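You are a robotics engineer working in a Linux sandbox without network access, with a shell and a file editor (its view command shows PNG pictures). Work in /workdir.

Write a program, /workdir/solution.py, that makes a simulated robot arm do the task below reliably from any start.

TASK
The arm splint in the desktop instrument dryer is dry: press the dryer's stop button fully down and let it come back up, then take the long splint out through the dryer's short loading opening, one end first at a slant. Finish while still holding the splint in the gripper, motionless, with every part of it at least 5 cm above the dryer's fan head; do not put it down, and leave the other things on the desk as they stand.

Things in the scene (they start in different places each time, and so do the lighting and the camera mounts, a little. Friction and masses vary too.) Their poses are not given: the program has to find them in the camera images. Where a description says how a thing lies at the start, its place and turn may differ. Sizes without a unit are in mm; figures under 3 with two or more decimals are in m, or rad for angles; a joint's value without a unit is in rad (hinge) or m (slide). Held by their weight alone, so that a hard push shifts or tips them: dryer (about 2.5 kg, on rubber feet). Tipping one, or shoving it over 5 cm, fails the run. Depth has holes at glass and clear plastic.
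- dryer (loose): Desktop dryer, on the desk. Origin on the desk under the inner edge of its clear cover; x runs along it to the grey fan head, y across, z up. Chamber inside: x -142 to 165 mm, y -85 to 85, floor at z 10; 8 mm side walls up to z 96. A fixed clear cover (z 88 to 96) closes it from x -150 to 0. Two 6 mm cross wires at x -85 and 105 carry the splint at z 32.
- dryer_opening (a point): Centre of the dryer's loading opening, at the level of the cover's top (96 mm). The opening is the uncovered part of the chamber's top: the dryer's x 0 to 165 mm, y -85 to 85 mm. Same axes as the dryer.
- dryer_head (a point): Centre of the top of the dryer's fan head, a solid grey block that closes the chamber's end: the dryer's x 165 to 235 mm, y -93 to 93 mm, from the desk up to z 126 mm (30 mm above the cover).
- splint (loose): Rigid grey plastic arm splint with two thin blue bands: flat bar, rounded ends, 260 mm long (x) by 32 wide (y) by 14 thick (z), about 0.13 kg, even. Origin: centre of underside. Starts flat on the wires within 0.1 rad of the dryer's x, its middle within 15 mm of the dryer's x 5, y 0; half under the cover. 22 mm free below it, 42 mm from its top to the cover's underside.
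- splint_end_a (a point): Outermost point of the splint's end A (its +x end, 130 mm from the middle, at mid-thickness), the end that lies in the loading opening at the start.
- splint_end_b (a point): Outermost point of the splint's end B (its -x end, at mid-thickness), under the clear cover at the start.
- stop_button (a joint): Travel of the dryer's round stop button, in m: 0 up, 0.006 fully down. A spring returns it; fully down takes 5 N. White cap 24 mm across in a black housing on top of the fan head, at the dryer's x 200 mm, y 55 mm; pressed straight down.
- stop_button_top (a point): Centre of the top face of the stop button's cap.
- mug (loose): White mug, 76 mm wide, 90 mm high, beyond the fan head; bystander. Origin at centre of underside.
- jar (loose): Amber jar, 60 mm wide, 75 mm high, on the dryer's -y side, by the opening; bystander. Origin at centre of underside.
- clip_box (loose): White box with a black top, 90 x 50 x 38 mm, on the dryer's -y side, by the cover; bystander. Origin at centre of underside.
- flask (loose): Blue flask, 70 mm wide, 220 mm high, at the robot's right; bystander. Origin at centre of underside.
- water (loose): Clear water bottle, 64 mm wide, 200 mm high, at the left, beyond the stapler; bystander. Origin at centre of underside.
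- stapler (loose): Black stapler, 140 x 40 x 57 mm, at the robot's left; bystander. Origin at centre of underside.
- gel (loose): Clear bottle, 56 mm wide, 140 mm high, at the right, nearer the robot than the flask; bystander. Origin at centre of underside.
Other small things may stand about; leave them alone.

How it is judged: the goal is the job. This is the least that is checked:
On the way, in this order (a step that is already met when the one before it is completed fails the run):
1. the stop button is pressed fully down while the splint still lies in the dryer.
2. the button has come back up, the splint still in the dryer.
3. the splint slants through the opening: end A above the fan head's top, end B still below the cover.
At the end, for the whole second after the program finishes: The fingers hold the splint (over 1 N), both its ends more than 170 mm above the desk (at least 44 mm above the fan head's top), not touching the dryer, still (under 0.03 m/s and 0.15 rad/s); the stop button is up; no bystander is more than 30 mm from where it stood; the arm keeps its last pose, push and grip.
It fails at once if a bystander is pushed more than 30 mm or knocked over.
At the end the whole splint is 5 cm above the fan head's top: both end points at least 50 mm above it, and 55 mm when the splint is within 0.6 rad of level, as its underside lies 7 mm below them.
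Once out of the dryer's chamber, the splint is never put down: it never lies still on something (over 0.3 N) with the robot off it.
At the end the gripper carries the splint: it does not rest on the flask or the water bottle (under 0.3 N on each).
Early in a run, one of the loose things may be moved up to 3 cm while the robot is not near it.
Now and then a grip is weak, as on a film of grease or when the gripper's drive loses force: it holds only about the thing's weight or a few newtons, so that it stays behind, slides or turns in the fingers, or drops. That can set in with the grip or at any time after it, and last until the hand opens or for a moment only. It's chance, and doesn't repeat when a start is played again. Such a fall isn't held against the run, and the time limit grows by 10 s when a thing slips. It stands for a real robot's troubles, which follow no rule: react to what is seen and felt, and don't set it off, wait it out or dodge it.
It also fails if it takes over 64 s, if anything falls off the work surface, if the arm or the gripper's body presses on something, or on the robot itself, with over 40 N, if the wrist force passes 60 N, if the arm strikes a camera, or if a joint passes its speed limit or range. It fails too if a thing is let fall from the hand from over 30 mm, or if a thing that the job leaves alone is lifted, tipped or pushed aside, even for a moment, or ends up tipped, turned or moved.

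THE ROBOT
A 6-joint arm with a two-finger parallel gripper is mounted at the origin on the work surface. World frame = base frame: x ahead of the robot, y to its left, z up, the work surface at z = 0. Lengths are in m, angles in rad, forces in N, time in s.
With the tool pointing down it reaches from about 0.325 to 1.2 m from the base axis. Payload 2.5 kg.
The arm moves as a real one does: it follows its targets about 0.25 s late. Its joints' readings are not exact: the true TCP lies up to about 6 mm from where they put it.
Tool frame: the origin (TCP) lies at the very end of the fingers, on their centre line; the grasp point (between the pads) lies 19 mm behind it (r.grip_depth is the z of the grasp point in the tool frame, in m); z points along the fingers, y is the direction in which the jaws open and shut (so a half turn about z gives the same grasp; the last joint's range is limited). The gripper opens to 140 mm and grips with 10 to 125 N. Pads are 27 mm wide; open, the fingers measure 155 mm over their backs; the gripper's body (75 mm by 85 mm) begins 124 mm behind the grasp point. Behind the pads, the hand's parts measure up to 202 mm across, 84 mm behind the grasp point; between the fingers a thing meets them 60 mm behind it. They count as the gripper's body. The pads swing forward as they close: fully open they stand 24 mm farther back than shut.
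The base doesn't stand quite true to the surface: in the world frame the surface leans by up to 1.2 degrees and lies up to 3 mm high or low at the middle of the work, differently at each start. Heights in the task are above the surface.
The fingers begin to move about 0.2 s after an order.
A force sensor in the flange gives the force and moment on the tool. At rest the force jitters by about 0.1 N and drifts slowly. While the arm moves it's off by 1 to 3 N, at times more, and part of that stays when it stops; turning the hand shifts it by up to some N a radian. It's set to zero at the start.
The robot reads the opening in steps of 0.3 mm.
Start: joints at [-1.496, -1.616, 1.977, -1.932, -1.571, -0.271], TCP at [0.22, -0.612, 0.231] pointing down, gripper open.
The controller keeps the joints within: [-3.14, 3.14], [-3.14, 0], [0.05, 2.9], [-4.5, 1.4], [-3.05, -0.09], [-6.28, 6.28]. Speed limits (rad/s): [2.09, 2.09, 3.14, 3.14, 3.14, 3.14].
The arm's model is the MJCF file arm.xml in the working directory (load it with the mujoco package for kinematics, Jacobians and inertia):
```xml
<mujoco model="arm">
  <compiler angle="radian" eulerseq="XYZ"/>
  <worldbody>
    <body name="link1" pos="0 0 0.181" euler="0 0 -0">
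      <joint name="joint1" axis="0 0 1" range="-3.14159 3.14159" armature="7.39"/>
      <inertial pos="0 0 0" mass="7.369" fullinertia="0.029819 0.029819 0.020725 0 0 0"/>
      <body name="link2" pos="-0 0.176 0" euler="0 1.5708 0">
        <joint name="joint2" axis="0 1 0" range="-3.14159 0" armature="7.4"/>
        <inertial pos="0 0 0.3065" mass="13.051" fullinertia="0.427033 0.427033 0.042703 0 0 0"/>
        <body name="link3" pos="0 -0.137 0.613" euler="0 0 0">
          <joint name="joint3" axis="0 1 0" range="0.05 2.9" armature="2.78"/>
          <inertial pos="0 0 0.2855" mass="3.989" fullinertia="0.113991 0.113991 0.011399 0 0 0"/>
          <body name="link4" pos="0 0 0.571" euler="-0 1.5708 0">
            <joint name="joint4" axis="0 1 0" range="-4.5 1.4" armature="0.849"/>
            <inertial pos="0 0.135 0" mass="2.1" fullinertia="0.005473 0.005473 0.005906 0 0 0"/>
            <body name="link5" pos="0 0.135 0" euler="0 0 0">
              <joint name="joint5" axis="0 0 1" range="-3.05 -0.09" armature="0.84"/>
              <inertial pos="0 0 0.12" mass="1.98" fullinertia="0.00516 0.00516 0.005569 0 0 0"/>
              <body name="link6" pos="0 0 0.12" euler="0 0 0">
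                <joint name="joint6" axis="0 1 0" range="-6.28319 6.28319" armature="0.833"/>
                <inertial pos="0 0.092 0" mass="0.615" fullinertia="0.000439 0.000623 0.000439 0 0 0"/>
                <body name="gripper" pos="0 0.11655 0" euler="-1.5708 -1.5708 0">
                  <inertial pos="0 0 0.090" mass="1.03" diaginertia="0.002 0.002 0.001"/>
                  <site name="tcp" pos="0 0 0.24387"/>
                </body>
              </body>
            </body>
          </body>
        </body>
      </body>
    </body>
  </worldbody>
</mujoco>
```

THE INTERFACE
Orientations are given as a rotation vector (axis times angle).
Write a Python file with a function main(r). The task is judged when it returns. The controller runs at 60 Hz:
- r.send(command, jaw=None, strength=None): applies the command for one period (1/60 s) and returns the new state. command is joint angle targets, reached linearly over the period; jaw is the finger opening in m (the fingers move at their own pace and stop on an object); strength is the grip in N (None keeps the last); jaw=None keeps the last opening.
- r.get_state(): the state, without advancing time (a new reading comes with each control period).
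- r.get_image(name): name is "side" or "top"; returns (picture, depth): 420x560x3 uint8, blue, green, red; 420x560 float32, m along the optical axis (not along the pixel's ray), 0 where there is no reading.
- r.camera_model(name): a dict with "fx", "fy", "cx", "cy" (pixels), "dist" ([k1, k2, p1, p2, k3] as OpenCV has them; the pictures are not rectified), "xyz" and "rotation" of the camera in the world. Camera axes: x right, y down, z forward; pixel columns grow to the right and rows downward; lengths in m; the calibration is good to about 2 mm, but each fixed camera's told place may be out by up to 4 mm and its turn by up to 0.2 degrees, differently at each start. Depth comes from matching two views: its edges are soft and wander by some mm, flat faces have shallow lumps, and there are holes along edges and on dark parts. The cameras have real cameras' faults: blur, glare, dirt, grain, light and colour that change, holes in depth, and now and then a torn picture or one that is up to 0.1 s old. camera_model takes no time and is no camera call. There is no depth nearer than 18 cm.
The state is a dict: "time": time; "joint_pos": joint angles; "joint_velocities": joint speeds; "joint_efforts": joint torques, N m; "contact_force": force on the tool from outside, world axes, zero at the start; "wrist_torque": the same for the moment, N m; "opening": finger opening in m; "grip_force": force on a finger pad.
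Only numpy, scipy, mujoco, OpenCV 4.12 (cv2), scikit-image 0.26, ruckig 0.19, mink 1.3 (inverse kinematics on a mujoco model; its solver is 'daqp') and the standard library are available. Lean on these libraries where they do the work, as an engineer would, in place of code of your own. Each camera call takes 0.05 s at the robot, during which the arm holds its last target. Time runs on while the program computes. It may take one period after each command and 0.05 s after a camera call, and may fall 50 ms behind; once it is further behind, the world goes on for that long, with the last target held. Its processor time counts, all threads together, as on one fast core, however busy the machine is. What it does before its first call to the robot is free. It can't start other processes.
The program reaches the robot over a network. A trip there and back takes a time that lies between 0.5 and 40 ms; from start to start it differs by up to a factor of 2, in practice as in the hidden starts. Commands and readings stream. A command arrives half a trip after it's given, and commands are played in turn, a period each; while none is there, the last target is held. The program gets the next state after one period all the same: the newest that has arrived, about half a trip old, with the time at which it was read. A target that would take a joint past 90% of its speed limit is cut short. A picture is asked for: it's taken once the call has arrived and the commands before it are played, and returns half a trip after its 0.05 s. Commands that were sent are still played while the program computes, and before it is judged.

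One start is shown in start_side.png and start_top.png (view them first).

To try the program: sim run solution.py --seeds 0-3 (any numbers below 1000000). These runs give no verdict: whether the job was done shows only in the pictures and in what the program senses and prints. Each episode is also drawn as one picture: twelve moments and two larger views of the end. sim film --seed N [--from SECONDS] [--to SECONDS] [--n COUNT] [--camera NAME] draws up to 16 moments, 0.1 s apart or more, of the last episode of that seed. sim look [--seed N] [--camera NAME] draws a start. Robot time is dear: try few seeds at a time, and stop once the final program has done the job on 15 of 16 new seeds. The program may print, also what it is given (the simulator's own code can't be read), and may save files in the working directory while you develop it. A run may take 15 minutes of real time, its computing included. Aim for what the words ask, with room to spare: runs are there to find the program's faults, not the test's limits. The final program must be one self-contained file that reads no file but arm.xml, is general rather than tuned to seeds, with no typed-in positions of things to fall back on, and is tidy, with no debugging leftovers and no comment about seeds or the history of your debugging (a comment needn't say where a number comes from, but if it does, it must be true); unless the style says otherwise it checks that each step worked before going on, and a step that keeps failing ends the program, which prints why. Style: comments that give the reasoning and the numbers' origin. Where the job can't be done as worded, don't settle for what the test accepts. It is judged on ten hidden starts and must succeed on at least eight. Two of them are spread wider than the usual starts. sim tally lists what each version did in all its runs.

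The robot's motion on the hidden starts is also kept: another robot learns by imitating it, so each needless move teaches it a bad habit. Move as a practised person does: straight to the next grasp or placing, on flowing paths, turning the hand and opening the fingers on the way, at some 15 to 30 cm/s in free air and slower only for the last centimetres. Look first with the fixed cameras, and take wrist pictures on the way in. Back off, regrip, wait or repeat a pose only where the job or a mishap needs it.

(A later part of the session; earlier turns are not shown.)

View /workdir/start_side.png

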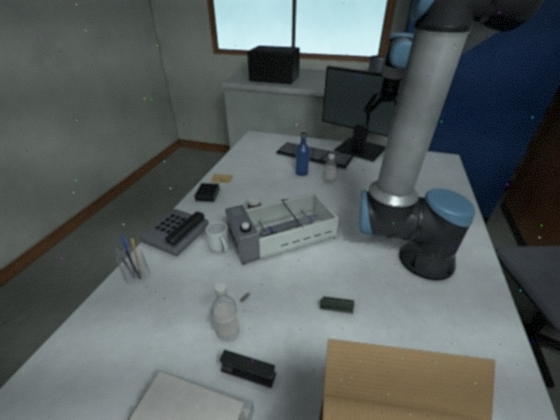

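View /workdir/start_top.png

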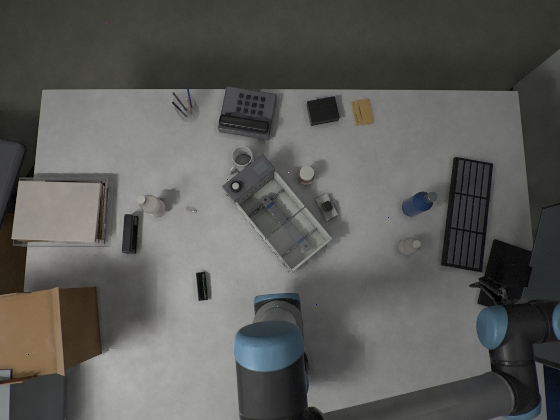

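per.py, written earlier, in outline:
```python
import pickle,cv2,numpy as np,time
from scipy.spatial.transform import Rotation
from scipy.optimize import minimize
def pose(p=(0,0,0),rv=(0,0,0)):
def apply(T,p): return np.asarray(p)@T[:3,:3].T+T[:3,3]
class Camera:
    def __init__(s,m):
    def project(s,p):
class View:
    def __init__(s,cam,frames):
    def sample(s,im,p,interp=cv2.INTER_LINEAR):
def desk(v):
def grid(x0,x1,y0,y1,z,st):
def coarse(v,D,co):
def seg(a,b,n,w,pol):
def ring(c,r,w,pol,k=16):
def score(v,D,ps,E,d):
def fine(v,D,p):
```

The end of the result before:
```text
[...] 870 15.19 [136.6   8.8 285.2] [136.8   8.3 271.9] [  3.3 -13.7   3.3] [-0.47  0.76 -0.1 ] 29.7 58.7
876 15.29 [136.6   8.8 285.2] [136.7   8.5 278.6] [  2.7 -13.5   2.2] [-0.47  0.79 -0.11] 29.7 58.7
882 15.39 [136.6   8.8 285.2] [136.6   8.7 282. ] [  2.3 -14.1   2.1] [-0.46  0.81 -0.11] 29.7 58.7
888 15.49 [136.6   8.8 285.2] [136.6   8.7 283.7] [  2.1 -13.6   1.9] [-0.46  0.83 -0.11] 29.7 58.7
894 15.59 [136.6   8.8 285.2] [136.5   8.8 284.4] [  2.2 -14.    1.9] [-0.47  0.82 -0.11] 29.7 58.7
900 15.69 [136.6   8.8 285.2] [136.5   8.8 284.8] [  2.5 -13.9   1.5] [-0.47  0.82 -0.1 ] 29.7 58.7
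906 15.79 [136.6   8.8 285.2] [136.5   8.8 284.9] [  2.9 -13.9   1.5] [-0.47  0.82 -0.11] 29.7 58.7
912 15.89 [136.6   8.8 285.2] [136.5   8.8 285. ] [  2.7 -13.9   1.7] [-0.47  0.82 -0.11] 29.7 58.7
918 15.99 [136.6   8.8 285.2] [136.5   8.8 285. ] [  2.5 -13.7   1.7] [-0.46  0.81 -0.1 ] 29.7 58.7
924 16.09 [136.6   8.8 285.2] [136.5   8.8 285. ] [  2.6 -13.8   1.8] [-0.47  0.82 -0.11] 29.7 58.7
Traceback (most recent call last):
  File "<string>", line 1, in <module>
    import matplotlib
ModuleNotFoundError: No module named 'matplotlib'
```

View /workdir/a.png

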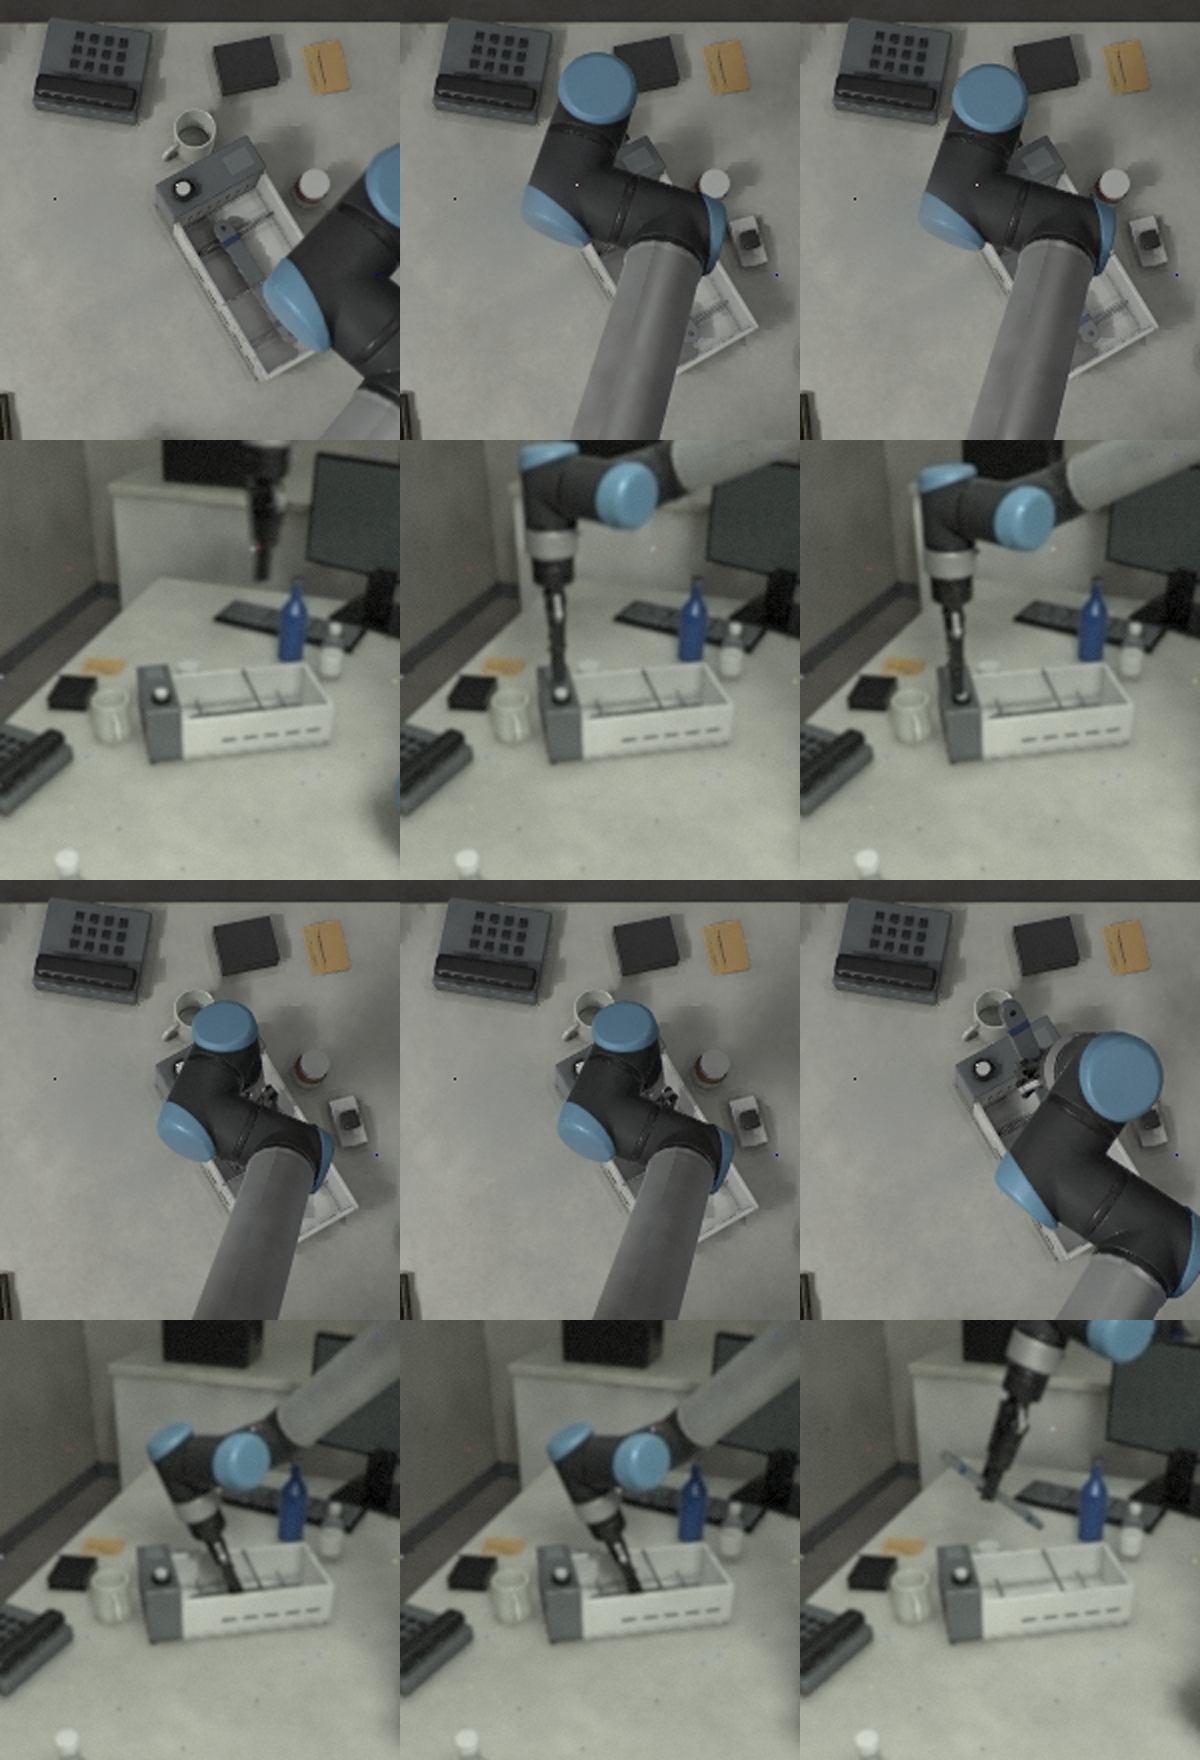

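```bash
cd /workdir; cat > ff.py <<'E'
import pickle,numpy as np
np.set_printoptions(suppress=True,linewidth=200,precision=2)
d=pickle.load(open('data/run0.pkl','rb'));L=d['log']
F=np.array([l[0]['contact_force'] for l in L]);R=np.array([l[2][:3,:3] for l in L]);P=np.array([l[2][:3,3] for l in L])
idx=np.r_[0:265,425:605]
def A(i): return np.concatenate([R[i],np.tile(np.eye(3),(len(i),1,1))],2)
for nm,ii in(('all',idx),('transit',np.r_[0:265])):
  x=np.linalg.lstsq(np.r_[A(ii).reshape(-1,6),np.eye(6)*.1],np.r_[F[ii].ravel(),np.zeros(6)],rcond=None)[0];print(nm,x)
  e=F-A(np.arange(len(L)))@x
  print(np.array([[i,*e[i:i+20].mean(0),*e[i:i+20].std(0)] for i in range(0,len(L)-20,30)]))
E
python ff.py
cat > cap.py <<'E'
from per import *
import per
for s in range(12):
    v,w,T=load(s);o=[]
    for vw in (v,w):
        # refit without the cap, then the cap's height
        E0=per.E[:-16];Ec=per.E[-16:].copy()
        p=np.zeros(3)
        for st,n in((.002,4),(.001,1),(.0005,1)):
            a=np.arange(-n,n+1)*st;ps=p+np.stack(np.meshgrid(a,a,a/.4),-1).reshape(-1,3);sc=score(vw,T,ps,E0,.004);p=ps[sc.argmax()]
        zs=np.arange(.135,.165,.0005);r=[]
        for z in zs: Ec[:,2]=z;r.append(score(vw,T,p[None],Ec,.003)[0])
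        o+=[(p*1e3).round(1),sc.max().round(2),zs[np.argmax(r)].round(4)]
    print('   ',*o)
E
python cap.py | grep '^ '
cat > watch.py <<'E'
import numpy as np,cv2
def main(r):
    q=r.get_state()['joint_pos'];ref=None
    for k in range(12):
        g=np.log(cv2.GaussianBlur(r.get_image('top')[0].mean(2).astype('f4'),(0,0),1.2)+8);g=g-cv2.GaussianBlur(g,(0,0),6)
        if ref is not None:
            m=(abs(g-ref)>.15)[90:320,60:470]
            if m.sum()>25: print(round(r.get_state()['time'],2),m.sum(),np.argwhere(m).mean(0)+(90,60),np.argwhere(m).std(0))
        ref=g
        for i in range(25): r.send(q)
E
sim run watch.py --seeds 0-7 | grep -v -e peaks -e drawn
```

```text
all [ -9.98  -5.07   1.57  -2.1  -11.5    1.41]
[[  0.     0.26  -0.08  -0.24   0.41   0.39   0.5 ]
 [ 30.    -0.72  -0.58  -0.34   0.77   0.62   0.48]
 [ 60.     0.11   0.39  -0.21   0.68   0.8    0.56]
 [ 90.     0.45  -0.1   -0.1    0.65   0.65   0.37]
 [120.    -0.78  -0.24  -0.01   1.02   0.97   0.53]
 [150.     0.4    0.14   0.81   0.61   0.91   0.63]
 [180.    -0.26   0.15  -0.5    0.29   0.31   0.27]
 [210.    -0.3   -0.14  -0.02   0.13   0.17   0.2 ]
 [240.    -0.19  -0.05  -0.08   0.19   0.18   0.2 ]
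 [270.    -1.22  -0.09   2.09   0.37   0.2    0.38]
 [300.    -2.54   0.17   5.48   0.99   0.27   2.54]
 [330.   -14.4    2.79  28.31   0.77   0.21   1.18]
 [360.    -9.12   1.58  16.85   4.11   0.85   8.24]
 [390.    -1.97   0.11   2.7    0.34   0.21   0.65]
 [420.     0.3    0.18  -0.51   0.13   0.19   0.15]
 [450.    -0.06   0.47   0.29   0.47   0.52   0.62]
 [480.     0.76  -0.19   0.34   0.63   0.74   0.61]
 [510.    -0.14  -0.43   0.24   0.45   0.37   0.44]
 [540.     0.21  -0.24   0.22   0.28   0.25   0.34]
 [570.     0.11   0.27   0.04   0.34   0.3    0.2 ]
 [600.     0.43  -0.05   2.68   0.76   1.24   4.28]
 [630.    -0.07   0.81   5.56   0.11   0.11   0.1 ]
 [660.     0.44   0.02  -0.77   0.29   0.23   1.75]
 [690.    -0.18   0.49  -1.38   0.33   0.38   0.32]
 [720.    -0.23  -0.26  -1.33   0.24   0.39   0.25]
 [750.    -0.49  -0.06  -1.47   0.29   0.39   0.28]
 [780.    -0.83  -0.23  -1.34   0.47   0.37   0.55]
 [810.    -0.25  -0.2   -2.05   0.63   0.47   0.5 ]
 [840.    -0.45  -0.34  -1.63   0.41   0.48   0.57]
 [870.    -0.18  -0.21  -1.36   0.29   0.27   0.39]
 [900.     0.02  -0.12  -1.93   0.13   0.14   0.12]]
transit [-10.01  -5.11   0.3   -2.22 -11.48   0.04]
[[  0.     0.36  -0.13  -0.14   0.41   0.39   0.5 ]
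 [ 30.    -0.62  -0.64  -0.24   0.77   0.62   0.48]
 [ 60.     0.2    0.35  -0.12   0.68   0.8    0.56]
 [ 90.     0.51  -0.12  -0.     0.65   0.65   0.37]
 [120.    -0.72  -0.23   0.09   1.02   0.97   0.53]
 [150.     0.47   0.16   0.91   0.61   0.91   0.63]
 [180.    -0.19   0.17  -0.4    0.29   0.31   0.27]
 [210.    -0.23  -0.13   0.08   0.13   0.17   0.2 ]
 [240.    -0.12  -0.03   0.02   0.19   0.18   0.2 ]
 [270.    -1.15  -0.07   2.19   0.37   0.2    0.38]
 [300.    -2.47   0.19   5.58   0.99   0.27   2.54]
 [330.   -14.33   2.81  28.4    0.77   0.21   1.18]
 [360.    -9.05   1.6   16.95   4.11   0.85   8.24]
 [390.    -1.9    0.12   2.8    0.34   0.21   0.65]
 [420.     0.37   0.2   -0.42   0.13   0.19   0.15]
 [450.    -0.03   0.46   0.39   0.47   0.53   0.62]
 [480.     0.53  -0.36   0.5    0.59   0.74   0.6 ]
 [510.    -0.47  -0.66   0.44   0.45   0.36   0.44]
 [540.    -0.12  -0.47   0.42   0.28   0.25   0.34]
 [570.    -0.22   0.03   0.24   0.34   0.3    0.2 ]
 [600.     0.1   -0.29   2.88   0.76   1.24   4.28]
 [630.    -0.4    0.57   5.76   0.11   0.11   0.1 ]
 [660.     0.11  -0.22  -0.57   0.29   0.23   1.75]
 [690.    -0.4    0.32  -1.22   0.31   0.39   0.32]
 [720.    -0.26  -0.33  -1.23   0.26   0.38   0.25]
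 [750.    -0.42  -0.07  -1.37   0.27   0.39   0.28]
 [780.    -0.59  -0.14  -1.23   0.45   0.37   0.55]
 [810.     0.19  -0.01  -1.89   0.64   0.47   0.5 ]
 [840.     0.    -0.13  -1.47   0.41   0.48   0.57]
 [870.     0.28  -0.01  -1.2    0.29   0.27   0.39]
 [900.     0.48   0.08  -1.77   0.13   0.14   0.12]]
    [0.5 1.  0. ] 0.64 0.1465 [ -0.5   6.5 -21.2] 0.25 0.147
    [1.  0.5 1.2] 0.64 0.138 [ 8.5 -3.  11.2] 0.17 0.155
    [ 0.5  1.5 -3.8] 0.64 0.143 [ 4.5  8.5 13.8] 0.23 0.1475
    [ 1.5 -0.5  1.2] 0.54 0.135 [-1.5  2.5 18.8] 0.31 0.145
    [0.  0.5 2.5] 0.61 0.1475 [ 2.5  0.  18.8] 0.35 0.1485
    [ 1.   0.5 -6.2] 0.6 0.135 [ 4.5  0.  11.2] 0.2 0.1455
    [0. 1. 0.] 0.54 0.154 [ 3.5 -1.  -1.2] 0.18 0.147
    [0. 0. 5.] 0.56 0.146 [ 2.  -1.   8.7] 0.34 0.1475
    [0.5 0.  1.2] 0.57 0.1415 [5.5 0.5 1.2] 0.31 0.1545
    [ 0.5  0.5 -2.5] 0.51 0.141 [-5.   9.5 22.5] 0.13 0.1625
    [ 0.   0.5 -1.2] 0.66 0.1415 [4.5 6.5 6.2] 0.28 0.148
    [0.5 0.  0. ] 0.36 0.144 [ 8.  -1.5  7.5] 0.33 0.1475
seed 0: ran (6.92 s)
seed 1: ran (6.92 s)
seed 2: ran (6.92 s)
seed 3: ran (6.92 s)
seed 4: ran (6.92 s)
seed 5: ran (6.92 s)
seed 6: ran (6.92 s)
  printed:
    0.99 51 [120.52941176 342.11764706] [20.10009554 48.62729285]
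    1.46 31 [130.06451613 319.09677419] [45.00819673 57.88662715]
    1.93 33 [114.21212121 315.90909091] [ 3.88281041 25.12799192]
    2.4 35 [179.2        286.94285714] [ 76.74142111 100.65725234]
    3.33 28 [133.07142857 327.39285714] [35.03664263 73.02902519]
seed 7: ran (6.92 s)
8 run
```

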